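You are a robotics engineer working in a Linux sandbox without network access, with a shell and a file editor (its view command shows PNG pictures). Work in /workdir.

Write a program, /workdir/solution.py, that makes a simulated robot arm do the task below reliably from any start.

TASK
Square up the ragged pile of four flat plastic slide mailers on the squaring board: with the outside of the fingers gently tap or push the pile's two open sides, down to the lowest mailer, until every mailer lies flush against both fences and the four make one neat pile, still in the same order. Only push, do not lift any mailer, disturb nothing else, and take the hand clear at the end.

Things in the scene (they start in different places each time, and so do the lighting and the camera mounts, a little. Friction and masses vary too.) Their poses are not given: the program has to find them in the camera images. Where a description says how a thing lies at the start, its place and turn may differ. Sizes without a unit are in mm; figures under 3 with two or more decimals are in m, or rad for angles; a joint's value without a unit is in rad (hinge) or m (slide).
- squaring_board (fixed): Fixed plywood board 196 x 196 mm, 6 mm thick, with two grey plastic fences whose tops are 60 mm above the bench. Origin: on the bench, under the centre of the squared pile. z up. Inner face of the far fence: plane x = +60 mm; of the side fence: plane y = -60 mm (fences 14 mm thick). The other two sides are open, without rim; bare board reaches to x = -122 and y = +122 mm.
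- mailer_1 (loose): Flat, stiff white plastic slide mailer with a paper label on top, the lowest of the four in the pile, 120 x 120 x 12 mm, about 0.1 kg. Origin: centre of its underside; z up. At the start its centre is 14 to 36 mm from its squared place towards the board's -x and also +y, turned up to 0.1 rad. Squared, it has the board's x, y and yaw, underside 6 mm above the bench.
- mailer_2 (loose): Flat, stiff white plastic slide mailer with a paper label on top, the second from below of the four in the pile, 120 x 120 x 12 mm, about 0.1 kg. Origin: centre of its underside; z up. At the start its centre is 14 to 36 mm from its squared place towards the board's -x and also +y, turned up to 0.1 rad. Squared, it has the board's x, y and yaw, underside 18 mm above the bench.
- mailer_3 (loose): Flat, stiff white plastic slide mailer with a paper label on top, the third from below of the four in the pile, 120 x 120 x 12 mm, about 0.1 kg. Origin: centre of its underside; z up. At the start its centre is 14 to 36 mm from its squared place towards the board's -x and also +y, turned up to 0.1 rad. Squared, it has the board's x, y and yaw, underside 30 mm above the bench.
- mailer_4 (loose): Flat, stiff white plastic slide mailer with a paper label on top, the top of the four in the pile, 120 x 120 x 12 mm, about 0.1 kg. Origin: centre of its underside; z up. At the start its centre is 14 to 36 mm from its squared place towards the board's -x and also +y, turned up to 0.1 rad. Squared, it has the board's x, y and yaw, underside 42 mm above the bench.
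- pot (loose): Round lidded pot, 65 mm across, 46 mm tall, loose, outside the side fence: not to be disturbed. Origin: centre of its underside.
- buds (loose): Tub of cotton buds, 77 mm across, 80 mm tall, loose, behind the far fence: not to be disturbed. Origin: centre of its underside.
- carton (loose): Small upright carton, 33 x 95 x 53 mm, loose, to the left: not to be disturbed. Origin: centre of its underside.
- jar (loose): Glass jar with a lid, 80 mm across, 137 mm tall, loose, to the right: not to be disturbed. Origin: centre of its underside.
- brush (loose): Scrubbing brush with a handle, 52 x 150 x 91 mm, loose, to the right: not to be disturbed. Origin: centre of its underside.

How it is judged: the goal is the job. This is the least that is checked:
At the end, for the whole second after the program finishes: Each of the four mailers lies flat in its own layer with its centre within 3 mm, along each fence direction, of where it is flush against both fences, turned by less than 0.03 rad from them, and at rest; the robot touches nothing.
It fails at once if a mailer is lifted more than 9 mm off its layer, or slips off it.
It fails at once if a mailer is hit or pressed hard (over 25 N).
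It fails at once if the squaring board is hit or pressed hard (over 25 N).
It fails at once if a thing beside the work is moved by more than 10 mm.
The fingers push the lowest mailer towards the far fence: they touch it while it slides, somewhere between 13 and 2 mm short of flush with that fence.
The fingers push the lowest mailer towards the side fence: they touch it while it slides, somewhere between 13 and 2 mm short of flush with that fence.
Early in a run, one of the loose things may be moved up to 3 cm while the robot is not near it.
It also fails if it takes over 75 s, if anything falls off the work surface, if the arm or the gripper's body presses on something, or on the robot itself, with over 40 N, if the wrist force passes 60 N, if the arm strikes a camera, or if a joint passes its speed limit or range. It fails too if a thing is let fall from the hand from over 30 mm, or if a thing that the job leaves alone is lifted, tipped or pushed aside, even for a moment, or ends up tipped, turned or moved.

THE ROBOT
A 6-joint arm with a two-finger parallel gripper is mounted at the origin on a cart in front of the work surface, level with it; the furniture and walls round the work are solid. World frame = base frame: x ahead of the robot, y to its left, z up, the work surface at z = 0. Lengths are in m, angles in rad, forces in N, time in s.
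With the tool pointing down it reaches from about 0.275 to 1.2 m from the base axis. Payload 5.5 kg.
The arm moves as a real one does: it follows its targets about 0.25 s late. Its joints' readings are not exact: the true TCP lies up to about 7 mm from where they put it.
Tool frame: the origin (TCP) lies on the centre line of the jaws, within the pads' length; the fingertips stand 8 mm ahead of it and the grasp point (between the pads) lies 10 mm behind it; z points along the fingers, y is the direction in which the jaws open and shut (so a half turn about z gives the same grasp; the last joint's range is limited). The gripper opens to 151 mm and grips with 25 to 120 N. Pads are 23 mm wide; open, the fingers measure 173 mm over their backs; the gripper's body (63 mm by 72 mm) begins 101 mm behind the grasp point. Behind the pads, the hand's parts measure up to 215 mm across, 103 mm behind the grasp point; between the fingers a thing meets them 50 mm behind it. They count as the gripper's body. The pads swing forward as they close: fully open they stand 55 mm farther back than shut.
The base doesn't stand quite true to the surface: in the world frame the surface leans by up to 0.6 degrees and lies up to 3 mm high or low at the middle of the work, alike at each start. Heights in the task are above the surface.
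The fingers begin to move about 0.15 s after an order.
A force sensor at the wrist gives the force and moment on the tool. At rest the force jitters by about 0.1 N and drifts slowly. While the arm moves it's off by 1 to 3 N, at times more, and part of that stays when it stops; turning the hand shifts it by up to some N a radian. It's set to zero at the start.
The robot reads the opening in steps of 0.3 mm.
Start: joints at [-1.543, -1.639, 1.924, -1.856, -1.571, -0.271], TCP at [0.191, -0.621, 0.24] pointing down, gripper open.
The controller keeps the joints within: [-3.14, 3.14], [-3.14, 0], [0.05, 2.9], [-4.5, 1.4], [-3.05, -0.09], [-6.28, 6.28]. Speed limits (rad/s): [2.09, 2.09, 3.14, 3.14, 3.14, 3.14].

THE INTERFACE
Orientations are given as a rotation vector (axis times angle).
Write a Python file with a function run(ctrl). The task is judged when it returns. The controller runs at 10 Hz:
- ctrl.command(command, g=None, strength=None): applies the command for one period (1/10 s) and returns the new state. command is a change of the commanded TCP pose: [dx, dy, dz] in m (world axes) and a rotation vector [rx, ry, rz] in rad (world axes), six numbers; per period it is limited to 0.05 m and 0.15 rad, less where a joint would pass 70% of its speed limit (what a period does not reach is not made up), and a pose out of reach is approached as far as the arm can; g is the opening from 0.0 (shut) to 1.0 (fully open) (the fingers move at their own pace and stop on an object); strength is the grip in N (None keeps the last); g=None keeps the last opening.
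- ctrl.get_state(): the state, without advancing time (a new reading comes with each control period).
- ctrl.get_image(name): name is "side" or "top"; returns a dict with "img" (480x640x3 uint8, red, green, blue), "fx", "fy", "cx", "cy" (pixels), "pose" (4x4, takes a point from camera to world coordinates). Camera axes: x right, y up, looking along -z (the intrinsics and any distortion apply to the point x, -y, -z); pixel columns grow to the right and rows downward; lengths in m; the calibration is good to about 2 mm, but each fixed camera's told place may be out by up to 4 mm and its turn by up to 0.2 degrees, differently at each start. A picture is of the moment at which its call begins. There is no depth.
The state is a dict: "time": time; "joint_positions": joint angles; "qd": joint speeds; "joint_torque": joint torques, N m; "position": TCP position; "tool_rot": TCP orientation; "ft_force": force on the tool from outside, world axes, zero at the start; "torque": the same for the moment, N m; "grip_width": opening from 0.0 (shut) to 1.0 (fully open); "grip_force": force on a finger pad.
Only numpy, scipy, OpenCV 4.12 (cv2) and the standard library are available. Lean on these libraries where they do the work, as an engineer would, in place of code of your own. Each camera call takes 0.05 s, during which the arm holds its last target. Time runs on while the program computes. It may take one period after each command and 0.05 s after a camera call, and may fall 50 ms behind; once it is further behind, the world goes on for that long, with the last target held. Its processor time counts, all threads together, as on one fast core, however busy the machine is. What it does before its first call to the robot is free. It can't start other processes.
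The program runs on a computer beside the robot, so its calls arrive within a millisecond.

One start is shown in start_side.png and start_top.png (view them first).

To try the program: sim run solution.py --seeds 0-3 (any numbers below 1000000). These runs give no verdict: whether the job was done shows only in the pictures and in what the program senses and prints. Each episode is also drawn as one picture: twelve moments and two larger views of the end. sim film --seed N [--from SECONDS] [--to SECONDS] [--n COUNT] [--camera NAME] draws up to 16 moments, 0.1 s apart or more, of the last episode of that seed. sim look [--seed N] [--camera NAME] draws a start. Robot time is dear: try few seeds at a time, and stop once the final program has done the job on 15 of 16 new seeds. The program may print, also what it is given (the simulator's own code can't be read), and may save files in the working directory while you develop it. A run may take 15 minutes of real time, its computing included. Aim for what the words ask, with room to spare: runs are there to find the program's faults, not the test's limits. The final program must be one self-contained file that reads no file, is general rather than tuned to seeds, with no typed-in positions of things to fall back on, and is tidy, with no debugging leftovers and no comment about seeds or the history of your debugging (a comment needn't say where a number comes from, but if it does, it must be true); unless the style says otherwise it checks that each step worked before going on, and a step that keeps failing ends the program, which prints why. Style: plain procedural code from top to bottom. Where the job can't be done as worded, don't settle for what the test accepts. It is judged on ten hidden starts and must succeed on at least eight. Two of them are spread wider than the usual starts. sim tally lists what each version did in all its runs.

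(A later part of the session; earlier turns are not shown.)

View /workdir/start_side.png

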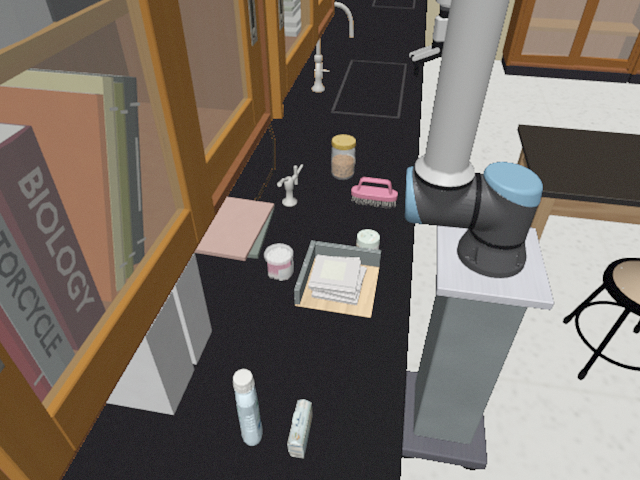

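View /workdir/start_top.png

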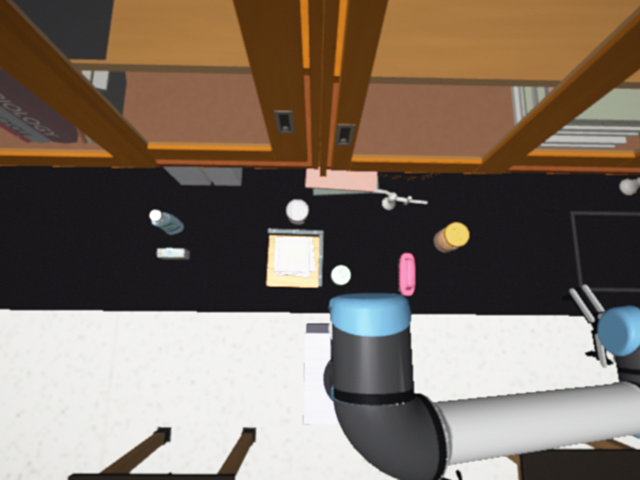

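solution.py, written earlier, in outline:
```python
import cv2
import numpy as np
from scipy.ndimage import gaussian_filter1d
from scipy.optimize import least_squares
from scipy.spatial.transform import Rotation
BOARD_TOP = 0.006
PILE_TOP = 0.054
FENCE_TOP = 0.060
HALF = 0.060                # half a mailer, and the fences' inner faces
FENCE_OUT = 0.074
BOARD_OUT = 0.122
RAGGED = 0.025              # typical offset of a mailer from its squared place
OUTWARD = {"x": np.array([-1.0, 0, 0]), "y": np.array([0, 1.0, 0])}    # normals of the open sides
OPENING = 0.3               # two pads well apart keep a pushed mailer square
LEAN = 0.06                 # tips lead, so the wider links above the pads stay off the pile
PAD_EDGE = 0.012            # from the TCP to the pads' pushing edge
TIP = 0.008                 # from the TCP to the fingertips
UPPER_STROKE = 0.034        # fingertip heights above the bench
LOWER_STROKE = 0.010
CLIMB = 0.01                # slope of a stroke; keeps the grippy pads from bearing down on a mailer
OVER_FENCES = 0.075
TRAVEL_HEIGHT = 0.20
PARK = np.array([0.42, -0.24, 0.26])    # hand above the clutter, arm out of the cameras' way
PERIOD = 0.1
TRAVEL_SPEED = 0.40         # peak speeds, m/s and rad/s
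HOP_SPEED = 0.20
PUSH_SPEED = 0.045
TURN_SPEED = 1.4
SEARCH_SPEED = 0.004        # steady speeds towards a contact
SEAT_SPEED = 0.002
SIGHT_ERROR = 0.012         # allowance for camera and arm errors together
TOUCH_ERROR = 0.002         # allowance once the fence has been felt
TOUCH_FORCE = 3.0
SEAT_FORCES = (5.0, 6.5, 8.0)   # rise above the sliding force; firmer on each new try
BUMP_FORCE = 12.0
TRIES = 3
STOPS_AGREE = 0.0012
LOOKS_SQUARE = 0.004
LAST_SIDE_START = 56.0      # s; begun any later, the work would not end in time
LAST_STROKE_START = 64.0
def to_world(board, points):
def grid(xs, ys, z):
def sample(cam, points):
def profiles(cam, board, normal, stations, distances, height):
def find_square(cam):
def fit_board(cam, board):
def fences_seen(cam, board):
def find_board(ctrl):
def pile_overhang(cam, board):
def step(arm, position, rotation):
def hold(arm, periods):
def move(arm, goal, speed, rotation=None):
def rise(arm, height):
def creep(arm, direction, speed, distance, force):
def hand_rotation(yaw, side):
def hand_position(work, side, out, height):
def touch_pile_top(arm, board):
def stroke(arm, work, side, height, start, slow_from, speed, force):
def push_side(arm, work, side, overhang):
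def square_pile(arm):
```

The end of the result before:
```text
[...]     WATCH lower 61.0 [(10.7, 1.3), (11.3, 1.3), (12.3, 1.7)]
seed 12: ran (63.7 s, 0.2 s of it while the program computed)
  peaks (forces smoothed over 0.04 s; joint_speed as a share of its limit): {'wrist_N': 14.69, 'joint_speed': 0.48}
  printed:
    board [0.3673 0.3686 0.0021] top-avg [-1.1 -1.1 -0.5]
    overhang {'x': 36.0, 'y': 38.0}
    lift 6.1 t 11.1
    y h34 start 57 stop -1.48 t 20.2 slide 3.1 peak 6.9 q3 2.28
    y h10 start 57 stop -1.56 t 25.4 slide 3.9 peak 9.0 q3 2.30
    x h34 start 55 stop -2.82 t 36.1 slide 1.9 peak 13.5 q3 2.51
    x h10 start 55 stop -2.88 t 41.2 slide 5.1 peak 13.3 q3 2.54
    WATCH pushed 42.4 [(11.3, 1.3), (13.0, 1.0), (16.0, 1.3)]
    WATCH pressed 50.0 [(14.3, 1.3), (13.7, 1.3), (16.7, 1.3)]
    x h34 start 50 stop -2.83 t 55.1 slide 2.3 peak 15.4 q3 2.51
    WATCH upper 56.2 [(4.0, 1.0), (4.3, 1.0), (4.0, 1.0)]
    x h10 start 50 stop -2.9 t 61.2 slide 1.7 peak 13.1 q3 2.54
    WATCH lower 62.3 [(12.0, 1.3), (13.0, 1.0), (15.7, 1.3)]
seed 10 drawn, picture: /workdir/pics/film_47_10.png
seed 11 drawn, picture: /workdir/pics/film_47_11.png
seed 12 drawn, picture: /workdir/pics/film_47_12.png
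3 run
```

```bash
cd /workdir; cat > m2.py <<'E'
import pickle,glob,sys
from solution import *
np.set_printoptions(suppress=True,linewidth=220)
for f in sorted(glob.glob('d/r*.pkl'))[:10]:
    rec,log,imgs=pickle.load(open(f,'rb'));b=rec['board'][0];print(b.round(3))
    for side,h,r,k,e in rec['strokes'][:4]:
        n=to_world((0,0,b[2]),OUTWARD[side]);o=np.array([(s['position']-[b[0],b[1],0])@n-.072 for p,s in log[k:e]])*1000-r*1000
        g=np.array([s['grip_force'] for p,s in log[k:e]]);i=g.argmax();m=(o<9)&(o>1.5)&(np.arange(len(o))<i)
        T=np.array([s['torque'][2] for p,s in log[k:e]]);F=np.array([s['ft_force']@n for p,s in log[k:e]]);j=np.argmax(g>.05)
        print('  %s%d g %.2f+-%.2f  tz slide %.3f seat %.3f arm %.1f'%(side,h*1000,np.median(g[m]),g[m].std(),T[m].mean()-T[j-4:j-1].mean(),T[i]-T[j-4:j-1].mean(),1000*(T[i]-T[j-4:j-1].mean())/(F[i]-F[j-4:j-1].mean())),g[i-6:i+1].round(1))
E
python3 m2.py
```

```text
[ 0.468  0.177 -0.073]
  y34 g 0.57+-0.11  tz slide 0.025 seat -0.095 arm -8.8 [0.8 0.8 0.8 1.7 3.3 5.  5.6]
  y10 g 2.13+-0.06  tz slide -0.019 seat 0.022 arm 2.7 [2.1 2.5 2.8 2.9 3.3 4.3 4.5]
  x34 g 0.76+-0.01  tz slide -0.003 seat -0.091 arm -8.3 [0.7 0.7 0.7 0.7 1.6 4.  5.5]
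  x10 g 2.00+-0.04  tz slide -0.023 seat -0.045 arm -6.6 [2.  2.  2.  2.  2.  2.7 3.3]
[0.466 0.219 0.655]
  y34 g 0.60+-0.09  tz slide -0.005 seat -0.096 arm -11.2 [0.8 0.8 0.8 0.8 2.  3.7 4.4]
  y10 g 2.61+-0.04  tz slide -0.031 seat -0.043 arm -5.1 [2.6 2.6 2.6 2.6 2.6 3.9 4.2]
  x34 g 0.59+-0.01  tz slide -0.001 seat 0.025 arm 2.6 [0.6 0.6 0.6 0.6 1.1 3.6 5.1]
  x10 g 2.18+-0.11  tz slide 0.010 seat -0.012 arm -2.4 [1.9 2.  2.2 2.2 2.2 2.3 2.5]
[ 0.386  0.255 -0.083]
  y34 g 0.20+-0.08  tz slide 0.007 seat -0.090 arm -14.1 [0.3 0.6 0.6 0.6 1.6 3.1 3.7]
  y10 g 1.04+-0.17  tz slide 0.004 seat -0.026 arm -3.1 [1.1 1.6 1.9 2.3 3.2 4.1 4.2]
  x34 g 0.33+-0.02  tz slide -0.010 seat -0.101 arm -10.7 [0.3 0.3 0.3 0.3 1.  3.2 4.6]
  x10 g 1.38+-0.06  tz slide -0.023 seat -0.099 arm -11.5 [1.4 1.4 1.4 1.4 2.1 3.8 4.5]
[0.456 0.041 0.344]
  y34 g 0.80+-0.05  tz slide 0.036 seat -0.113 arm -12.6 [0.7 0.7 0.7 0.7 1.8 3.6 4.4]
  y10 g 1.78+-0.18  tz slide -0.013 seat -0.055 arm -6.9 [1.8 1.8 1.8 1.8 2.8 3.9 4.2]
  x34 g 0.38+-0.01  tz slide -0.009 seat -0.001 arm -0.1 [0.4 0.4 0.4 0.4 0.9 3.  4.4]
  x10 g 1.22+-0.01  tz slide -0.016 seat -0.004 arm -0.5 [1.2 1.2 1.2 1.2 2.1 3.8 4.5]
[0.384 0.327 0.092]
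  y34 g 0.44+-0.01  tz slide -0.006 seat -0.090 arm -12.7 [0.4 0.4 0.6 0.6 1.5 3.1 3.7]
  y10 g 1.28+-0.32  tz slide -0.025 seat -0.069 arm -8.5 [1.4 1.7 2.  2.4 3.1 4.  4.1]
  x34 g 0.30+-0.08  tz slide -0.007 seat -0.084 arm -10.8 [0.3 0.3 0.3 0.3 0.8 2.6 3.9]
  x10 g 1.42+-0.10  tz slide -0.026 seat -0.124 arm -11.4 [1.4 1.4 1.4 1.4 3.1 4.9 5.7]
[0.412 0.218 0.168]
  y34 g 0.38+-0.02  tz slide -0.016 seat -0.171 arm -16.6 [0.4 0.4 0.4 1.1 2.6 4.4 5.1]
  y10 g 1.00+-0.23  tz slide 0.014 seat 0.013 arm 1.7 [1.7 1.7 1.6 2.2 2.9 3.9 4.1]
  x34 g 0.24+-0.00  tz slide -0.005 seat -0.095 arm -11.6 [0.2 0.2 0.2 0.2 0.8 2.9 4.4]
  x10 g 1.32+-0.02  tz slide -0.017 seat -0.059 arm -5.9 [1.3 1.3 1.3 1.3 2.5 4.3 5.1]
[0.367 0.369 0.002]
  y34 g 0.50+-0.25  tz slide 0.017 seat -0.085 arm -14.6 [0.8 0.8 0.8 0.8 1.3 2.4 2.9]
  y10 g 0.78+-0.12  tz slide -0.008 seat -0.092 arm -12.7 [1.8 1.9 1.9 1.9 2.3 2.7 3.3]
  x34 g 0.38+-0.01  tz slide -0.019 seat -0.172 arm -16.8 [0.4 0.4 0.4 0.7 2.2 4.3 5.4]
  x10 g 1.52+-0.06  tz slide -0.024 seat -0.092 arm -10.9 [1.3 1.3 1.3 2.2 3.2 4.2 4.3]
[0.405 0.268 0.071]
  y34 g 0.28+-0.01  tz slide -0.009 seat -0.134 arm -15.1 [0.3 0.3 0.3 0.7 2.2 3.9 4.5]
  y10 g 1.21+-0.37  tz slide -0.057 seat -0.115 arm -14.7 [1.5 1.6 1.9 2.  2.2 3.  3.9]
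  x34 g 0.32+-0.03  tz slide -0.002 seat -0.119 arm -12.7 [0.3 0.3 0.3 0.3 1.1 3.3 4.8]
  x10 g 1.06+-0.03  tz slide -0.016 seat -0.075 arm -10.3 [1.1 1.  1.  1.4 2.2 3.4 3.7]
[0.387 0.275 0.389]
  y34 g 0.27+-0.01  tz slide 0.013 seat -0.111 arm -13.8 [0.3 0.3 0.3 0.3 1.7 3.3 4. ]
  y10 g 1.35+-0.09  tz slide 0.035 seat -0.148 arm -17.3 [1.3 1.4 1.7 2.2 2.7 3.4 4.2]
  x34 g 0.21+-0.04  tz slide 0.008 seat -0.080 arm -10.0 [0.3 0.3 0.3 0.3 0.9 2.7 4.1]
  x10 g 0.69+-0.02  tz slide -0.010 seat -0.054 arm -8.8 [0.7 0.7 0.7 1.  1.7 2.6 3. ]
[ 0.456  0.093 -0.125]
  y34 g 0.84+-0.10  tz slide 0.046 seat -0.100 arm -12.9 [0.8 0.8 0.8 0.8 2.  3.4 4. ]
  y10 g 1.30+-0.21  tz slide -0.021 seat 0.005 arm 0.8 [1.3 1.6 1.8 2.  2.1 2.5 3. ]
  x34 g 0.45+-0.03  tz slide -0.006 seat -0.063 arm -8.1 [0.4 0.4 0.4 0.4 0.6 2.5 3.9]
  x10 g 1.24+-0.15  tz slide -0.010 seat -0.043 arm -5.9 [1.  1.  1.  1.  1.9 3.2 3.6]
```

```bash
cd /workdir; cat > w.py <<'E'
import pickle,glob,sys
from solution import *
g=np.arange(.075,-.085,-.0006);h=np.arange(.125,-.08,-.0006);rows=[]
for f in sorted(glob.glob('d/r*.pkl'))[-int(sys.argv[1]):]:
    rec,log,imgs=pickle.load(open(f,'rb'));bb=fit_board(imgs[1][1],rec['board'][0])[0];print(bb)
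    cs=[sample(c,to_world(bb,grid(g,h,.054))) for n,c in imgs if n.startswith('watch')]
    a=[];d=[]
    for i in range(0,len(cs),3):
        a.append(cs[i+2].astype('u1')[...,::-1]);e=(cs[i+2]-cs[i]).mean(2);d.append(np.dstack([np.clip(128+7*e,0,255)]*3).astype('u1'))
    rows+=[np.hstack(a),np.hstack(d)]
cv2.imwrite('d/a.png',np.vstack(rows))
E
python3 w.py 3
```

View /workdir/d/a.png

```text
[ 0.46251409  0.09628697 -0.12441048]
[0.36839021 0.36982076 0.00318619]
[0.38653132 0.28017965 0.39027746]
```

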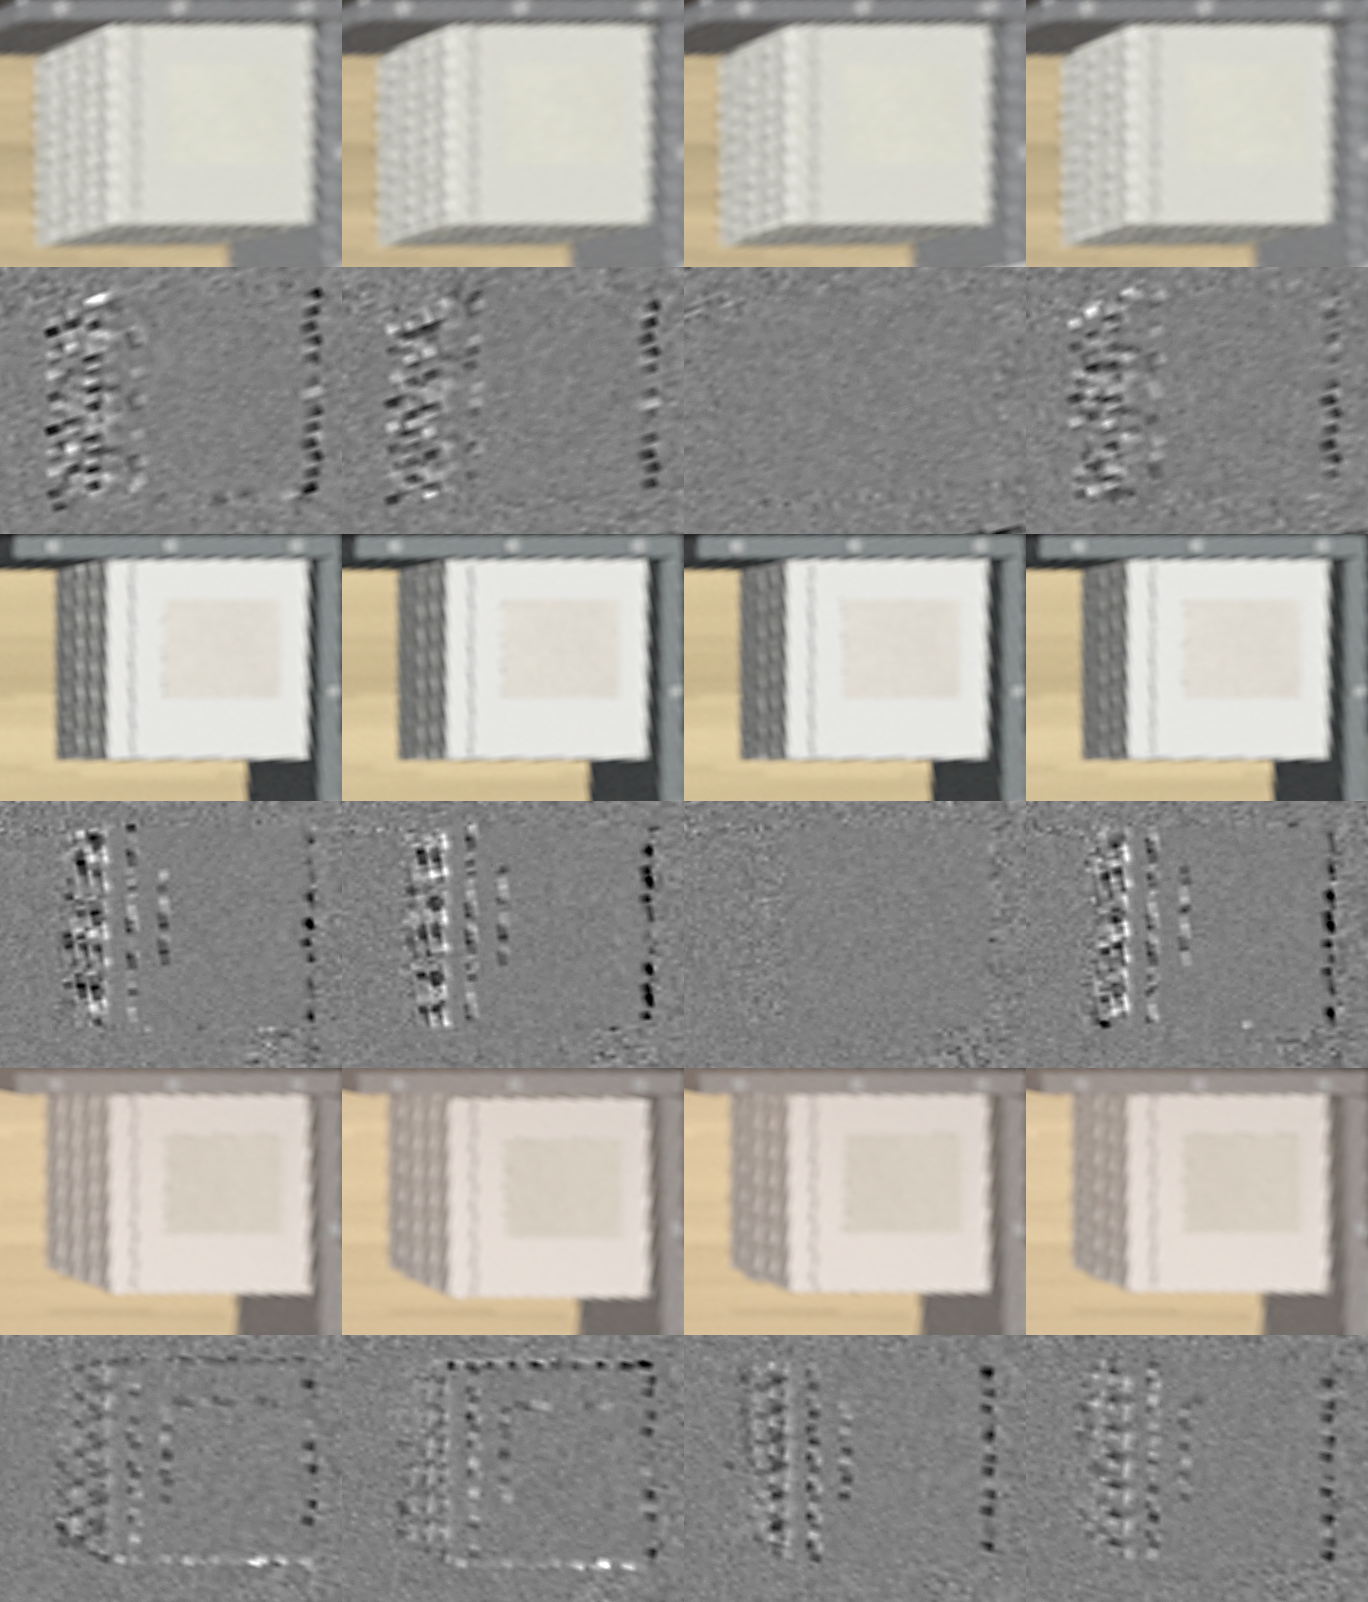

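```bash
cd /workdir; cat > ex2.txt <<'E'
SEAT_SPEED=.003;TOUCH_ERROR=.0025
def short(arm,work,side,h,start,gap):
    move(arm, hand_position(work, side, start, h), HOP_SPEED)
    move(arm, hand_position(work, side, work['stops'][side]+gap, h), PUSH_SPEED);hold(arm,5)
    print('short',side,gap,arm['state']['grip_force'])
    move(arm, hand_position(work, side, start, h), HOP_SPEED)
def square_pile(arm):
    ctrl = arm["ctrl"]
    move(arm, PARK, TRAVEL_SPEED, hand_rotation(0, "y"))
    board, board_in_top = find_board(ctrl)
    overhang = pile_overhang(ctrl.get_image("top"), board_in_top)
    work = {"board": board, "tcp_lift": touch_pile_top(arm, board), "stops": {}}
    for side in ("y", "x"):
        start=overhang[side]+.019
        rise(arm, OVER_FENCES + work["tcp_lift"])
        move(arm, hand_position(work, side, start, OVER_FENCES), HOP_SPEED, hand_rotation(work["board"][2], side))
        work['stops'][side]=stroke(arm, work, side, UPPER_STROKE, start, .003, .004, 5)
        if side=='x':watch(arm,work,'x upper')
        short(arm,work,side,LOWER_STROKE,start,.0012)
    watch(arm,work,'short 1.2')
    short(arm,work,'x',LOWER_STROKE,.03,.0006);watch(arm,work,'short x .6')
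    s=work['stops']['x']
    stroke(arm,work,'x',LOWER_STROKE,.03,s+.003,.003,5);watch(arm,work,'x seated')
    stroke(arm,work,'x',UPPER_STROKE,.03,s+.003,.003,5);watch(arm,work,'x upper')
LAST_STROKE_START=70
E
cat solution.py wrap2.txt ex.txt ex2.txt > dev.py; sim run dev.py --seeds 10-12 | grep -v Pushed; python3 w.py 3
```

View /workdir/d/a.png

```text
seed 10: ran (53.53 s, 0.17 s of it while the program computed)
  peaks (forces smoothed over 0.04 s; joint_speed as a share of its limit): {'wrist_N': 14.41, 'joint_speed': 0.53}
  printed:
    board [0.3867 0.2754 0.3889] top-avg [ 0.2 -4.8 -0.8]
    overhang {'x': 42.0, 'y': 33.0}
    lift 6.3 t 10.6
    y h34 start 52 stop -5.95 t 18.8 slide 1.8 peak 9.5 q3 2.43
    short y 0.0012 1.3388974191911984
    x h34 start 61 stop -1.55 t 31.4 slide 2.1 peak 15.1 q3 2.66
    WATCH x upper 32.5 [(3.0, 0.7), (3.0, 1.0), (3.0, 1.0)]
    short x 0.0012 0.7154468716732199
    WATCH short 1.2 37.9 [(8.3, 1.3), (7.7, 1.0), (10.7, 1.3)]
    short x 0.0006 0.8473997079437368
    WATCH short x .6 42.1 [(8.6, 1.3), (8.7, 1.3), (11.7, 1.7)]
    x h10 start 30 stop -1.44 t 45.9 slide 0.9 peak 8.3 q3 2.65
    WATCH x seated 47.0 [(8.0, 1.3), (9.0, 1.3), (11.7, 1.3)]
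    x h34 start 30 stop -1.49 t 51.0 slide 1.7 peak 9.2 q3 2.65
    WATCH x upper 52.1 [(3.0, 0.7), (3.0, 1.0), (3.0, 1.0)]
seed 11: ran (52.22 s, 0.17 s of it while the program computed)
  peaks (forces smoothed over 0.04 s; joint_speed as a share of its limit): {'wrist_N': 13.58, 'joint_speed': 0.51}
  printed:
    board [ 0.4558  0.0933 -0.1249] top-avg [-6.7 -3.  -0.2]
    overhang {'x': 38.5, 'y': 32.0}
    lift 7.0 t 9.8
    y h34 start 51 stop -2.25 t 17.1 slide 2.0 peak 9.3 q3 2.43
    short y 0.0012 1.2357590849387634
    x h34 start 58 stop -3.19 t 29.9 slide 2.0 peak 14.8 q3 2.65
    WATCH x upper 31.0 [(3.3, 0.9), (3.0, 0.7), (3.0, 0.7)]
    short x 0.0012 0.6662015568144852
    WATCH short 1.2 36.3 [(10.3, 1.3), (15.3, 1.7), (15.7, 1.7)]
    short x 0.0006 1.2624847021584173
    WATCH short x .6 40.5 [(15.6, 1.7), (14.0, 1.3), (15.7, 2.0)]
    x h10 start 30 stop -3.3 t 44.5 slide 0.7 peak 13.5 q3 2.66
    WATCH x seated 45.6 [(12.0, 1.3), (11.6, 1.3), (12.7, 1.7)]
    x h34 start 30 stop -3.15 t 49.7 slide 1.7 peak 8.5 q3 2.66
    WATCH x upper 50.8 [(7.3, 1.0), (3.7, 0.7), (7.0, 1.0)]
seed 12: ran (53.35 s, 0.2 s of it while the program computed)
  peaks (forces smoothed over 0.04 s; joint_speed as a share of its limit): {'wrist_N': 11.13, 'joint_speed': 0.48}
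  printed:
    board [0.3673 0.3686 0.0021] top-avg [-1.1 -1.1 -0.5]
    overhang {'x': 36.0, 'y': 38.0}
    lift 6.1 t 11.1
    y h34 start 57 stop -1.54 t 18.2 slide 3.2 peak 8.2 q3 2.28
    short y 0.0012 1.433847711196794
    x h34 start 55 stop -2.72 t 31.1 slide 3.1 peak 11.0 q3 2.51
    WATCH x upper 32.1 [(3.7, 1.0), (4.3, 1.0), (4.0, 1.0)]
    short x 0.0012 0.7354106958872109
    WATCH short 1.2 37.4 [(13.3, 1.3), (14.7, 1.3), (17.3, 1.3)]
    short x 0.0006 1.402220091745221
    WATCH short x .6 41.6 [(4.0, 1.0), (4.0, 1.0), (4.0, 1.0)]
    x h10 start 30 stop -2.81 t 45.6 slide 1.4 peak 10.9 q3 2.52
    WATCH x seated 46.7 [(6.3, 1.0), (4.3, 1.0), (6.7, 1.0)]
    x h34 start 30 stop -2.66 t 50.9 slide 1.4 peak 8.5 q3 2.52
    WATCH x upper 52.0 [(6.0, 1.0), (5.3, 1.0), (6.7, 1.0)]
seed 10 drawn, picture: /workdir/pics/film_50_10.png
seed 11 drawn, picture: /workdir/pics/film_50_11.png
seed 12 drawn, picture: /workdir/pics/film_50_12.png
3 run
[ 0.46251409  0.09628697 -0.12441048]
[0.36839021 0.36982076 0.00318619]
[0.38653132 0.28017965 0.39027746]
```

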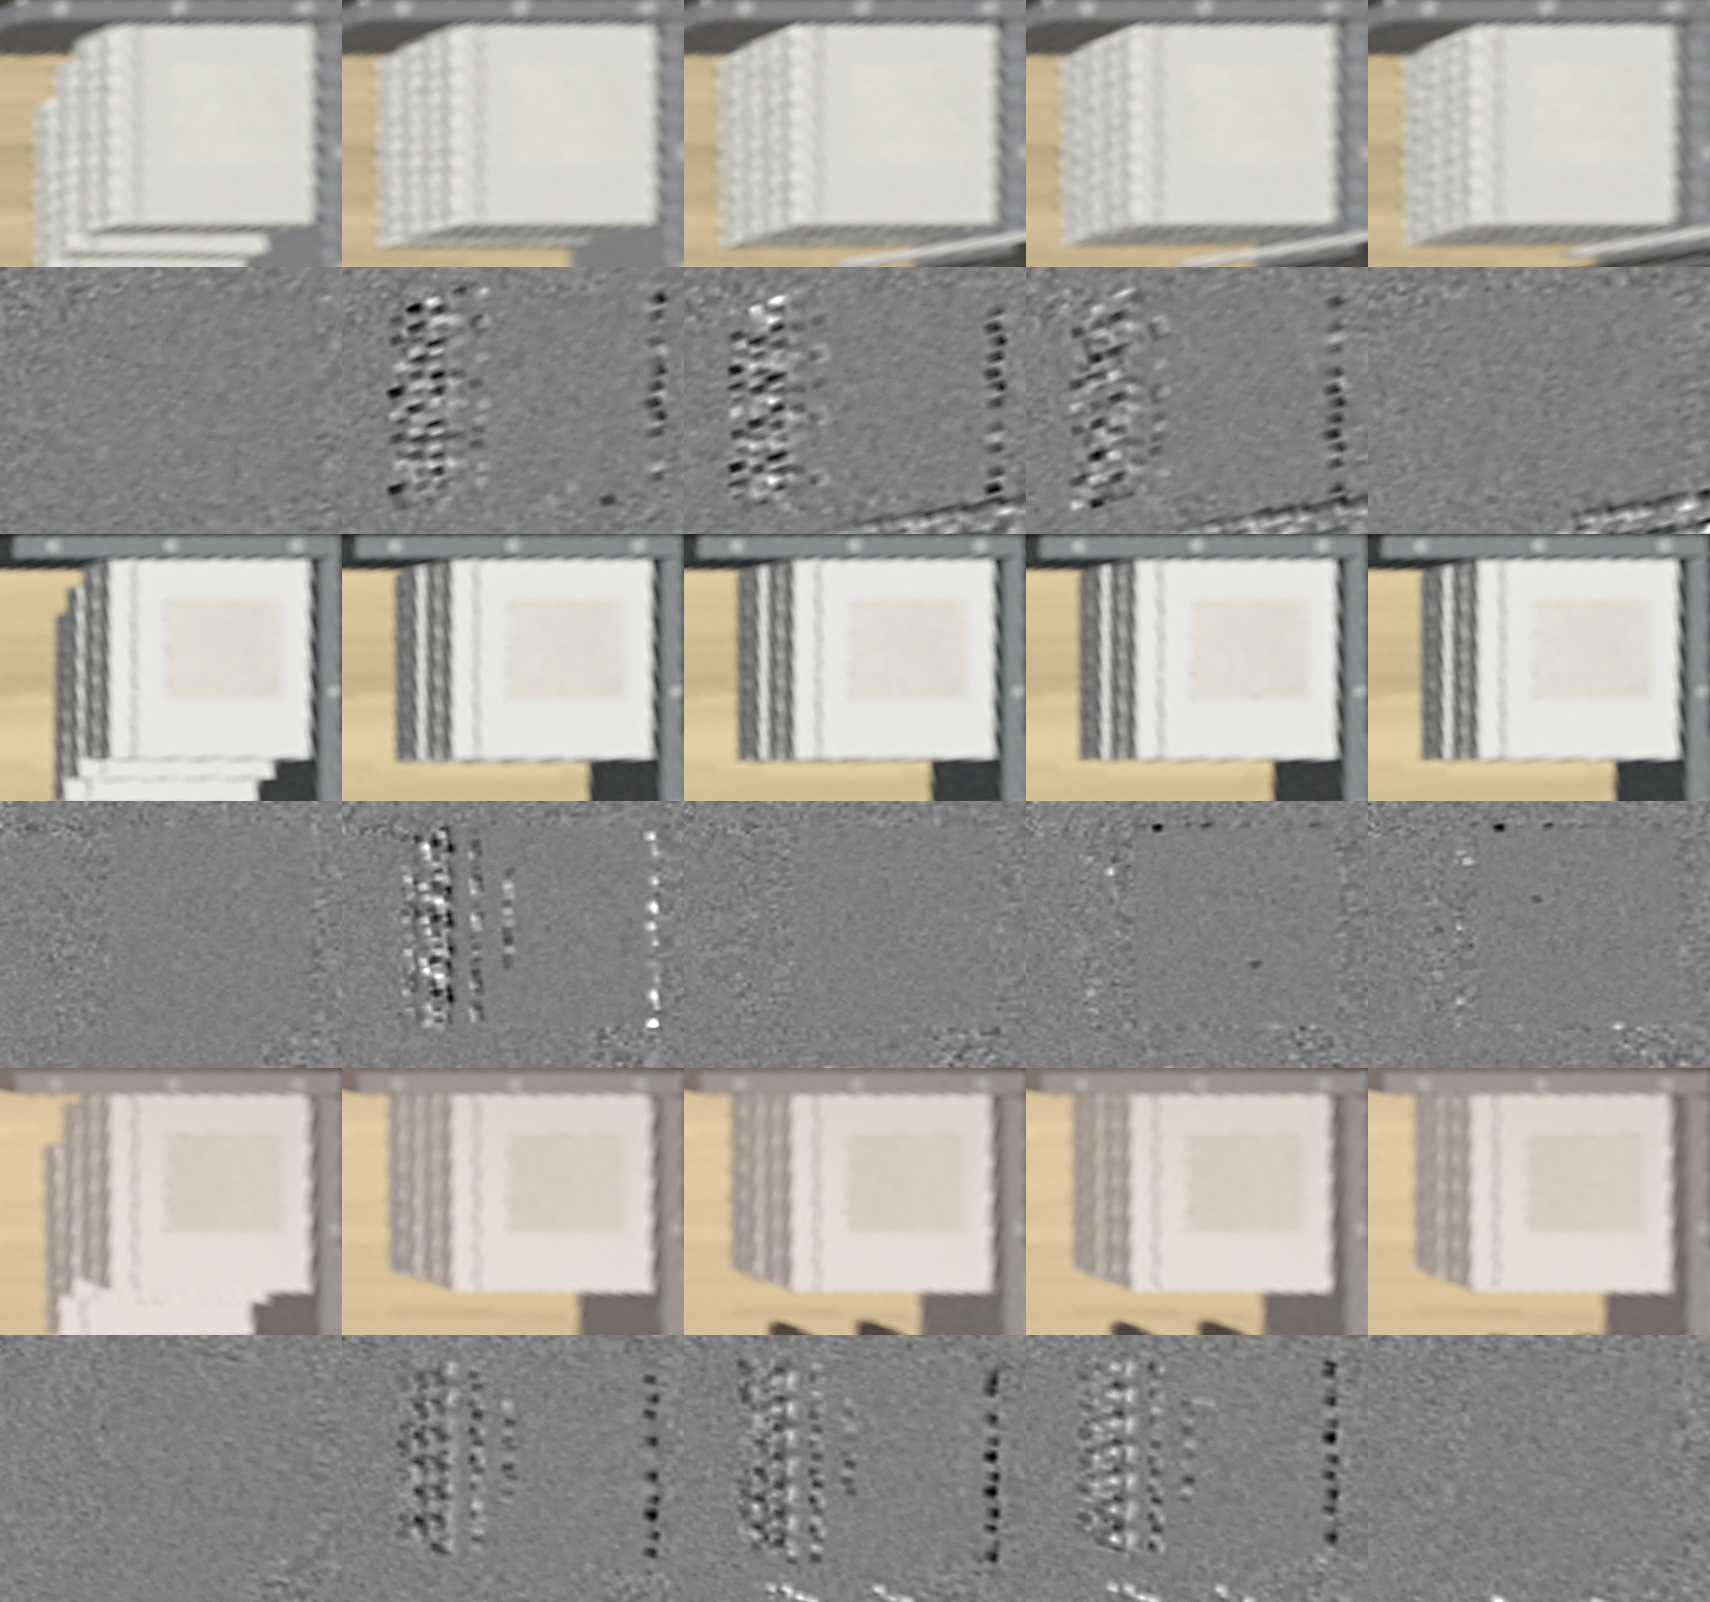

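```bash
cd /workdir; python3 - <<'E'
s=open('ex.txt').read()
a=s.index("    g=np.arange");b=s.index("    P=to_world")
s=s[:a]+"""    g=np.arange(-.055,.066,.002);P=grid(g,np.linspace(.008,.054,20),.06)[...,[0,2,1]]
    P=np.hstack([P,grid(np.linspace(.05,.066,len(g)),np.linspace(0,.06,4),.054)])
"""+s[b:]
s=s.replace("99.7","99")
s+='''
def seat(arm,work,side,h,force,speed=.003):
    s=work['stops'][side]
    flush = hand_position(work, side, 0, h);inward = flush - hand_position(work, side, 1, h)
    move(arm,hand_position(work,side,s+.0025,h),HOP_SPEED);hold(arm,1)
    k=len(_log);c=creep(arm,inward,speed,.008,force)
    on=[q for p,q in _log[k:] if q['grip_force']>.05]
    print('  seat',side,h,'onset %.1f'%(1000*(c-on[0]['position'])@inward))
'''
open('ex.txt','w').write(s)
E
cat > ex3.txt <<'E'
SEAT_SPEED=.003;TOUCH_ERROR=.0025
def square_pile(arm):
    ctrl = arm["ctrl"]
    move(arm, PARK, TRAVEL_SPEED, hand_rotation(0, "y"))
    board, board_in_top = find_board(ctrl)
    overhang = pile_overhang(ctrl.get_image("top"), board_in_top)
    work = {"board": board, "tcp_lift": touch_pile_top(arm, board), "stops": {}}
    for side in ("y", "x"):
        start=overhang[side]+.019
        rise(arm, OVER_FENCES + work["tcp_lift"])
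        move(arm, hand_position(work, side, start, OVER_FENCES), HOP_SPEED, hand_rotation(work["board"][2], side))
        if side=='x':watch(arm,work,'after y')
        s=work['stops'][side]=stroke(arm, work, side, UPPER_STROKE, start, .003, .003, 5)
        move(arm, hand_position(work, side, start, LOWER_STROKE), HOP_SPEED)
        move(arm, hand_position(work, side, s+.0025, LOWER_STROKE), PUSH_SPEED)
        seat(arm,work,side,LOWER_STROKE,5);seat(arm,work,side,UPPER_STROKE,5)
        if side=='y':move(arm, hand_position(work, side, .01, UPPER_STROKE), HOP_SPEED)
    watch(arm,work,'A lower+upper');watch(arm,work,'  again')
    for h in(UPPER_STROKE,.022,.046,UPPER_STROKE):
        seat(arm,work,'x',LOWER_STROKE,5);watch(arm,work,'  lower')
        seat(arm,work,'x',h,5);watch(arm,work,'B %g'%h)
LAST_STROKE_START=70
E
cat solution.py wrap2.txt ex.txt ex3.txt > dev.py; sim run dev.py --seeds 10-12 | grep -v Pushed
```

```text
seed 10: ran (74.23 s, 0.17 s of it while the program computed)
  peaks (forces smoothed over 0.04 s; joint_speed as a share of its limit): {'wrist_N': 12.96, 'joint_speed': 0.5}
  printed:
    board [0.3867 0.2754 0.3889] top-avg [ 0.2 -4.8 -0.8]
    overhang {'x': 42.0, 'y': 33.0}
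    lift 6.3 t 10.6
    y h34 start 52 stop -5.82 t 19.5 slide 1.8 peak 6.4 q3 2.43
      seat y 0.01 onset 2.9
      seat y 0.034 onset 0.2
    WATCH after y 30.7 [(2.7, 1.0), (2.8, 1.0), (2.7, 1.0)]
    x h34 start 61 stop -1.4 t 36.7 slide 3.0 peak 8.9 q3 2.66
      seat x 0.01 onset 3.3
      seat x 0.034 onset 0.6
    WATCH A lower+upper 44.8 [(6.3, 1.7), (6.7, 2.0), (9.7, 2.3)]
    WATCH   again 45.9 [(6.3, 1.7), (7.3, 2.0), (9.7, 2.3)]
      seat x 0.01 onset 0.2
    WATCH   lower 49.3 [(6.8, 1.7), (7.0, 2.0), (9.6, 2.7)]
      seat x 0.034 onset 0.2
    WATCH B 0.034 52.6 [(2.3, 1.0), (2.7, 1.0), (2.7, 1.0)]
      seat x 0.01 onset 0.2
    WATCH   lower 56.0 [(9.0, 2.0), (5.0, 1.7), (9.1, 2.3)]
      seat x 0.022 onset 0.4
    WATCH B 0.022 59.2 [(6.7, 1.7), (4.8, 1.3), (8.1, 2.3)]
      seat x 0.01 onset 0.3
    WATCH   lower 62.6 [(6.0, 1.7), (5.5, 1.7), (9.5, 2.3)]
      seat x 0.046 onset 0.3
    WATCH B 0.046 66.0 [(5.3, 1.7), (5.7, 1.7), (8.0, 2.0)]
      seat x 0.01 onset 0.2
    WATCH   lower 69.5 [(4.5, 1.3), (5.0, 1.3), (7.0, 2.0)]
      seat x 0.034 onset 0.3
    WATCH B 0.034 72.8 [(3.0, 1.0), (2.7, 1.0), (2.7, 1.0)]
seed 11: ran (72.72 s, 0.17 s of it while the program computed)
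  peaks (forces smoothed over 0.04 s; joint_speed as a share of its limit): {'wrist_N': 13.87, 'joint_speed': 0.49}
  printed:
    board [ 0.4558  0.0933 -0.1249] top-avg [-6.7 -3.  -0.2]
    overhang {'x': 38.5, 'y': 32.0}
    lift 7.0 t 9.8
    y h34 start 51 stop -2.14 t 17.5 slide 2.0 peak 6.7 q3 2.43
      seat y 0.01 onset 2.8
      seat y 0.034 onset 0.6
    WATCH after y 28.6 [(9.7, 1.7), (10.3, 1.7), (12.3, 2.7)]
    x h34 start 58 stop -3.08 t 35.1 slide 2.0 peak 9.7 q3 2.65
      seat x 0.01 onset 3.0
      seat x 0.034 onset 0.1
    WATCH A lower+upper 43.1 [(2.3, 0.7), (2.0, 1.0), (2.0, 0.7)]
    WATCH   again 44.2 [(2.0, 0.7), (2.3, 0.7), (2.0, 0.7)]
      seat x 0.01 onset 0.1
    WATCH   lower 47.6 [(10.3, 2.0), (13.0, 2.3), (13.3, 3.3)]
      seat x 0.034 onset 0.2
    WATCH B 0.034 50.9 [(2.0, 0.7), (2.0, 0.7), (2.0, 0.7)]
      seat x 0.01 onset 0.3
    WATCH   lower 54.4 [(12.7, 2.3), (11.3, 2.0), (11.3, 3.0)]
      seat x 0.022 onset 0.3
    WATCH B 0.022 57.7 [(9.8, 2.0), (10.8, 1.7), (11.0, 2.7)]
      seat x 0.01 onset 0.1
    WATCH   lower 61.0 [(9.3, 1.7), (9.6, 2.0), (10.7, 2.7)]
      seat x 0.046 onset 0.3
    WATCH B 0.046 64.4 [(2.3, 1.0), (2.3, 1.0), (2.0, 1.0)]
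      seat x 0.01 onset 0.3
    WATCH   lower 68.0 [(8.7, 1.7), (9.5, 2.0), (10.5, 3.0)]
      seat x 0.034 onset 0.1
    WATCH B 0.034 71.3 [(2.3, 0.7), (2.0, 0.7), (2.3, 0.7)]
seed 12: ran (73.25 s, 0.2 s of it while the program computed)
  peaks (forces smoothed over 0.04 s; joint_speed as a share of its limit): {'wrist_N': 10.77, 'joint_speed': 0.48}
  printed:
    board [0.3673 0.3686 0.0021] top-avg [-1.1 -1.1 -0.5]
    overhang {'x': 36.0, 'y': 38.0}
    lift 6.1 t 11.1
    y h34 start 57 stop -1.49 t 18.6 slide 3.2 peak 7.2 q3 2.28
      seat y 0.01 onset 2.7
      seat y 0.034 onset 0.5
    WATCH after y 29.9 [(3.7, 1.0), (3.3, 1.3), (3.3, 1.3)]
    x h34 start 55 stop -2.71 t 36.1 slide 2.9 peak 8.6 q3 2.51
      seat x 0.01 onset 3.0
      seat x 0.034 onset 0.3
    WATCH A lower+upper 44.0 [(8.0, 1.3), (4.7, 1.3), (9.1, 1.3)]
    WATCH   again 45.1 [(4.5, 1.3), (3.5, 1.3), (5.0, 1.3)]
      seat x 0.01 onset 0.3
    WATCH   lower 48.5 [(8.7, 1.3), (9.1, 1.3), (13.2, 1.7)]
      seat x 0.034 onset 0.9
    WATCH B 0.034 51.9 [(11.7, 2.0), (11.0, 1.7), (12.7, 2.7)]
      seat x 0.01 onset 0.3
    WATCH   lower 55.2 [(12.3, 2.0), (12.3, 2.0), (15.7, 3.0)]
      seat x 0.022 onset 0.4
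    WATCH B 0.022 58.5 [(11.7, 2.3), (12.7, 2.0), (15.8, 3.3)]
      seat x 0.01 onset 0.1
    WATCH   lower 61.7 [(11.1, 2.3), (14.1, 2.3), (14.5, 3.3)]
      seat x 0.046 onset 0.2
    WATCH B 0.046 65.0 [(11.7, 2.3), (10.7, 2.0), (14.7, 3.3)]
      seat x 0.01 onset 0.2
    WATCH   lower 68.5 [(11.7, 2.0), (11.7, 2.3), (14.7, 3.0)]
      seat x 0.034 onset 0.3
    WATCH B 0.034 71.8 [(3.3, 1.0), (3.3, 1.0), (3.7, 1.0)]
seed 10 drawn, picture: /workdir/pics/film_53_10.png
seed 11 drawn, picture: /workdir/pics/film_53_11.png
seed 12 drawn, picture: /workdir/pics/film_53_12.png
3 run
```

```bash
cd /workdir; cat > m3.py <<'E'
import pickle,glob,sys
from solution import *
np.set_printoptions(suppress=True,linewidth=200)
def edge(c,bb,n,st):
    ac=np.arange(-.008,.008,.0002)
    p=profiles(c,bb,n,st,.06+ac,.054)[...,2].mean(0)
    f=np.clip(-gaussian_filter1d(p,6,order=1),0,None);w=np.clip(f-.5*f.max(),0,None)
    return 1000*(w@ac)/w.sum()
for f in sorted(glob.glob('d/r*.pkl'))[-int(sys.argv[1]):]:
    rec,log,imgs=pickle.load(open(f,'rb'));bb=fit_board(imgs[1][1],rec['board'][0])[0];print(bb)
    W=[(n,c) for n,c in imgs if n.startswith('watch')]
    for i in range(3,len(W),3):
        E=np.array([[-edge(c,bb,(1,0),np.linspace(-.01,.045,6)),edge(c,bb,(0,1),np.linspace(-.03,.045,8))] for n,c in W[i:i+3]])
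        g=np.arange(-.055,.066,.002);P=to_world(bb,grid(g,np.linspace(.008,.054,20),.06)[...,[0,2,1]])
        a=[sample(c,P).mean(2) for n,c in W[i:i+3]]
        print('%-22s'%W[i][0],'x',E[:,0].round(2),'y',E[:,1].round(2),'rms by layer',np.sqrt(((a[2]-a[0])**2).reshape(-1,4,5).mean((0,2))).round(1))
E
python3 m3.py 9
```

```text
[ 0.46251409  0.09628697 -0.12441048]
watch pressed          x [-0.13 -0.12 -0.11] y [3.16 3.31 3.42] rms by layer [2.3 4.4 4.7 3.3]
watch upper            x [-0.13 -0.12 -0.14] y [4.54 4.51 4.5 ] rms by layer [0.8 0.9 0.7 0.8]
watch lower            x [-0.11 -0.13 -0.12] y [4.81 4.93 5.05] rms by layer [2.2 4.5 4.5 3.4]
[0.36839021 0.36982076 0.00318619]
watch pressed          x [0.37 0.36 0.36] y [2.75 2.87 2.97] rms by layer [1.6 4.1 5.7 5.9]
watch upper            x [0.36 0.36 0.36] y [4.01 4.01 4.01] rms by layer [1.2 1.4 1.3 1. ]
watch lower            x [0.37 0.37 0.38] y [4.29 4.42 4.55] rms by layer [1.7 3.7 5.4 5.7]
[0.38653132 0.28017965 0.39027746]
watch pressed          x [2.99 3.1  3.27] y [1.22 1.37 1.44] rms by layer [1.2 1.9 2.4 2.6]
watch upper            x [0.88 0.87 0.84] y [2.45 2.62 2.8 ] rms by layer [1.3 2.2 3.6 3.6]
watch lower            x [0.81 0.85 0.86] y [4.1  4.21 4.34] rms by layer [1.5 2.4 3.5 3.2]
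[ 0.46251409  0.09628697 -0.12441048]
watch short 1.2        x [-0.09 -0.15 -0.15] y [-0.46 -0.32 -0.14] rms by layer [1.5 4.8 5.4 5.4]
watch short x .6       x [-0.13 -0.13 -0.14] y [0.87 1.01 1.19] rms by layer [2.2 4.9 6.  5.4]
watch x seated         x [-0.14 -0.16 -0.13] y [2.51 2.65 2.77] rms by layer [1.7 3.8 4.9 3.8]
watch x upper          x [-0.12 -0.14 -0.13] y [3.84 3.86 3.85] rms by layer [0.9 0.9 0.9 0.8]
[0.36839021 0.36982076 0.00318619]
watch short 1.2        x [0.35 0.35 0.35] y [-0.1  -0.18 -0.29] rms by layer [2.2 3.4 6.1 6.3]
watch short x .6       x [0.36 0.36 0.36] y [-0.34 -0.33 -0.34] rms by layer [1.4 1.2 1.2 1.2]
watch x seated         x [0.44 0.51 0.5 ] y [-0.33 -0.33 -0.34] rms by layer [1.6 1.4 2.  1.5]
watch x upper          x [0.44 0.46 0.52] y [-0.31 -0.33 -0.32] rms by layer [1.2 1.4 1.8 1.9]
[0.38653132 0.28017965 0.39027746]
watch short 1.2        x [0.81 0.82 0.81] y [-0.68 -0.53 -0.4 ] rms by layer [1.2 2.9 3.7 3.8]
watch short x .6       x [0.84 0.81 0.86] y [0.51 0.67 0.87] rms by layer [1.6 3.3 3.2 4.6]
watch x seated         x [0.83 0.86 0.82] y [2.29 2.44 2.64] rms by layer [1.7 2.9 4.4 4.2]
watch x upper          x [0.8  0.85 0.82] y [3.64 3.63 3.65] rms by layer [0.9 1.1 1.1 1. ]
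[ 0.46251409  0.09628697 -0.12441048]
watch A lower+upper    x [-0.13 -0.14 -0.11] y [0.99 0.98 1.04] rms by layer [1.  0.8 1.  0.7]
watch   again          x [-0.11 -0.15 -0.13] y [0.98 1.02 0.99] rms by layer [0.9 0.8 0.8 0.9]
watch   lower          x [-0.14 -0.16 -0.14] y [1.15 1.25 1.44] rms by layer [1.6 4.1 5.6 4.6]
watch B 0.034          x [-0.14 -0.14 -0.14] y [2.09 2.09 2.05] rms by layer [0.9 0.9 1.  0.8]
watch   lower          x [-0.16 -0.14 -0.17] y [2.17 2.28 2.5 ] rms by layer [1.8 3.9 5.  4.1]
watch B 0.022          x [-0.13 -0.13 -0.16] y [3.07 3.26 3.41] rms by layer [1.9 3.7 4.5 3.6]
watch   lower          x [-0.12 -0.13 -0.11] y [4.05 4.2  4.32] rms by layer [1.9 4.3 4.5 3.3]
watch B 0.046          x [-0.14 -0.15 -0.15] y [4.81 4.77 4.78] rms by layer [0.9 0.9 0.8 0.8]
watch   lower          x [-0.12 -0.15 -0.15] y [4.86 4.95 5.05] rms by layer [2.2 4.7 5.  3.3]
watch B 0.034          x [-0.15 -0.15 -0.16] y [5.37 5.34 5.34] rms by layer [0.9 0.9 0.8 0.8]
[0.36839021 0.36982076 0.00318619]
watch A lower+upper    x [0.46 0.52 0.58] y [0.13 0.15 0.16] rms by layer [1.7 1.9 2.3 2.3]
watch   again          x [0.62 0.65 0.72] y [0.15 0.17 0.17] rms by layer [1.3 1.5 2.1 1.3]
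watch   lower          x [0.84 0.9  0.97] y [0.23 0.25 0.25] rms by layer [1.3 2.2 2.3 1.7]
watch B 0.034          x [0.49 0.5  0.51] y [0.5  0.57 0.62] rms by layer [2.1 3.6 4.5 5.2]
watch   lower          x [0.47 0.48 0.47] y [0.99 1.1  1.17] rms by layer [1.8 4.7 5.6 5.6]
watch B 0.022          x [0.48 0.5  0.48] y [1.56 1.65 1.74] rms by layer [1.9 4.4 6.3 5.5]
watch   lower          x [0.49 0.46 0.45] y [2.2  2.3  2.41] rms by layer [1.9 5.4 5.1 5.4]
watch B 0.046          x [0.36 0.37 0.37] y [2.93 3.05 3.19] rms by layer [1.7 4.6 5.4 5.5]
watch   lower          x [0.36 0.36 0.37] y [3.75 3.87 3.99] rms by layer [1.4 5.1 4.8 5.5]
watch B 0.034          x [0.37 0.37 0.38] y [4.46 4.46 4.46] rms by layer [1.4 1.3 1.3 1. ]
[0.38653132 0.28017965 0.39027746]
watch A lower+upper    x [0.88 0.9  0.85] y [-0.04  0.1   0.23] rms by layer [1.2 2.3 3.5 4.7]
watch   again          x [0.84 0.87 0.87] y [0.32 0.47 0.61] rms by layer [1.9 3.1 3.9 3.3]
watch   lower          x [0.86 0.85 0.84] y [1.35 1.54 1.69] rms by layer [1.2 3.2 3.7 4.3]
watch B 0.034          x [0.82 0.83 0.81] y [2.32 2.33 2.34] rms by layer [0.8 1.1 1.  0.9]
watch   lower          x [0.85 0.84 0.86] y [2.38 2.56 2.69] rms by layer [1.3 2.8 4.1 3.5]
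watch B 0.022          x [0.83 0.82 0.83] y [3.36 3.48 3.65] rms by layer [1.6 3.  3.3 3.3]
watch   lower          x [0.82 0.83 0.87] y [4.22 4.34 4.44] rms by layer [1.4 2.6 4.2 2.7]
watch B 0.046          x [0.83 0.85 0.83] y [4.83 4.93 5.01] rms by layer [1.6 3.1 3.1 3.3]
watch   lower          x [0.84 0.83 0.85] y [5.32 5.31 5.35] rms by layer [1.3 2.3 2.6 3.3]
watch B 0.034          x [0.86 0.87 0.84] y [5.5  5.51 5.51] rms by layer [1.  1.1 1.1 0.8]
```

```bash
cd /workdir; cat > m4.py <<'E'
import pickle,glob,sys
from solution import *
np.set_printoptions(suppress=True,linewidth=200)
def met(c0,c1,bb):
    P=to_world(bb,grid(np.arange(-.02,.065,.001),np.arange(0,.095,.001),PILE_TOP))
    a,b=(cv2.GaussianBlur(sample(c,P).mean(2),(0,0),1) for c in(c0,c1))
    gx,gy=np.gradient((a+b)/2);d=a-b;d-=np.median(d)
    s=np.linalg.lstsq(np.c_[gx.ravel(),gy.ravel()],d.ravel(),rcond=None)[0]
    g=np.hypot(gx,gy);hi=g>np.percentile(g,75);lo=g<np.percentile(g,40)
    return np.r_[s,np.sqrt((d[hi]**2).mean()/(d[lo]**2).mean())]
class C:
    def __init__(s,o):s.o=o
    def get_image(s,n):return s.o[n][0]
R=[]
for f in sorted(glob.glob('d/p*.pkl')):
    o=pickle.load(open(f,'rb'));bb=fit_board(o['side'][0],find_board(C(o))[0])[0];R.append(met(*o['side'],bb))
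print(np.array(R).T.round(3))
for f in sorted(glob.glob('d/r*.pkl'))[-6:]:
    rec,log,imgs=pickle.load(open(f,'rb'));bb=fit_board(imgs[1][1],rec['board'][0])[0];print(bb)
    W=[(n,c) for n,c in imgs if n.startswith('watch')]
    for i in range(3,len(W),3):print('%-22s'%W[i][0],met(W[i][1],W[i+1][1],bb).round(3),met(W[i][1],W[i+2][1],bb).round(3))
E
python3 m4.py
```

```text
[[ 0.009 -0.002 -0.008 -0.014  0.004  0.015 -0.006  0.022 -0.016  0.002  0.009  0.004  0.001  0.001  0.001 -0.02   0.003 -0.005  0.005 -0.014 -0.01  -0.013 -0.006 -0.016 -0.003  0.009 -0.002 -0.009
   0.     0.01 ]
 [ 0.014  0.017 -0.006 -0.013 -0.014  0.017 -0.    -0.013 -0.015 -0.01  -0.012 -0.001  0.004 -0.008  0.021 -0.04  -0.014  0.014  0.001  0.008 -0.004  0.001  0.012 -0.004  0.001 -0.003 -0.005 -0.001
  -0.004 -0.034]
 [ 1.266  2.187  1.29   1.501  1.621  1.535  1.574  2.057  1.787  1.337  1.505  1.208  1.194  1.712  1.368  3.39   1.38   1.879  1.434  1.11   1.674  1.806  1.462  1.647  1.555  1.612  2.171  1.362
   1.892  2.064]]
[ 0.46251409  0.09628697 -0.12441048]
watch short 1.2        [0.01  0.156 2.753] [-0.106  0.161  3.482]
watch short x .6       [0.054 0.153 2.83 ] [0.069 0.344 3.09 ]
watch x seated         [-0.044  0.123  2.847] [0.013 0.225 3.096]
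watch x upper          [-0.023  0.037  1.372] [-0.007  0.052  1.421]
[0.36839021 0.36982076 0.00318619]
watch short 1.2        [-0.033 -0.061  3.011] [-0.053 -0.142  3.48 ]
watch short x .6       [0.004 0.009 1.848] [0.013 0.003 1.847]
watch x seated         [-0.052  0.001  3.622] [-0.061 -0.008  3.612]
watch x upper          [-0.007 -0.001  2.193] [-0.051 -0.003  3.039]
[0.38653132 0.28017965 0.39027746]
watch short 1.2        [0.013 0.11  2.04 ] [-0.037  0.255  2.348]
watch short x .6       [-0.017  0.152  2.408] [-0.135  0.267  3.008]
watch x seated         [-0.062  0.153  2.732] [-0.182  0.28   3.401]
watch x upper          [-0.01   0.004  0.997] [-0.008  0.007  1.114]
[ 0.46251409  0.09628697 -0.12441048]
watch A lower+upper    [-0.004  0.021  1.424] [-0.009  0.018  1.446]
watch   again          [ 0.003 -0.005  1.199] [0.022 0.006 1.415]
watch   lower          [0.015 0.099 2.291] [0.007 0.268 2.568]
watch B 0.034          [-0.005 -0.019  1.405] [ 0.006 -0.023  1.247]
watch   lower          [-0.002  0.112  2.858] [-0.007  0.146  3.001]
watch B 0.022          [-0.026  0.136  2.281] [-0.016  0.193  2.488]
watch   lower          [0.012 0.072 2.194] [-0.036  0.089  3.31 ]
watch B 0.046          [0.011 0.009 1.354] [0.008 0.016 1.265]
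watch   lower          [0.065 0.107 2.953] [0.086 0.23  3.28 ]
watch B 0.034          [0.    0.01  1.153] [ 0.004 -0.032  1.371]
[0.36839021 0.36982076 0.00318619]
watch A lower+upper    [-0.072 -0.014  3.908] [-0.085 -0.004  4.102]
watch   again          [-0.021  0.011  2.329] [-0.079  0.014  3.548]
watch   lower          [-0.034  0.002  2.537] [-0.106  0.018  4.393]
watch B 0.034          [0.014 0.063 2.33 ] [0.009 0.102 2.317]
watch   lower          [0.018 0.066 3.166] [0.062 0.119 3.965]
watch B 0.022          [0.003 0.072 2.676] [0.052 0.137 3.344]
watch   lower          [0.051 0.062 3.358] [0.021 0.139 4.141]
watch B 0.046          [-0.013  0.062  2.596] [0.015 0.149 3.768]
watch   lower          [0.017 0.084 3.069] [0.049 0.179 3.955]
watch B 0.034          [0.003 0.009 1.724] [-0.008  0.003  1.767]
[0.38653132 0.28017965 0.39027746]
watch A lower+upper    [-0.     0.135  2.065] [-0.069  0.257  2.76 ]
watch   again          [-0.04   0.144  1.888] [-0.075  0.285  2.463]
watch   lower          [-0.036  0.123  2.403] [-0.112  0.224  3.053]
watch B 0.034          [0.011 0.008 1.078] [0.007 0.011 1.121]
watch   lower          [-0.095  0.116  2.986] [-0.153  0.257  3.526]
watch B 0.022          [-0.041  0.113  2.246] [-0.117  0.224  2.372]
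watch   lower          [-0.063  0.068  2.416] [-0.118  0.169  2.679]
watch B 0.046          [-0.025  0.138  2.542] [-0.09   0.216  3.196]
watch   lower          [-0.043  0.122  2.163] [-0.084  0.243  3.188]
watch B 0.034          [-0.02  -0.004  1.125] [0.001 0.001 0.996]
```

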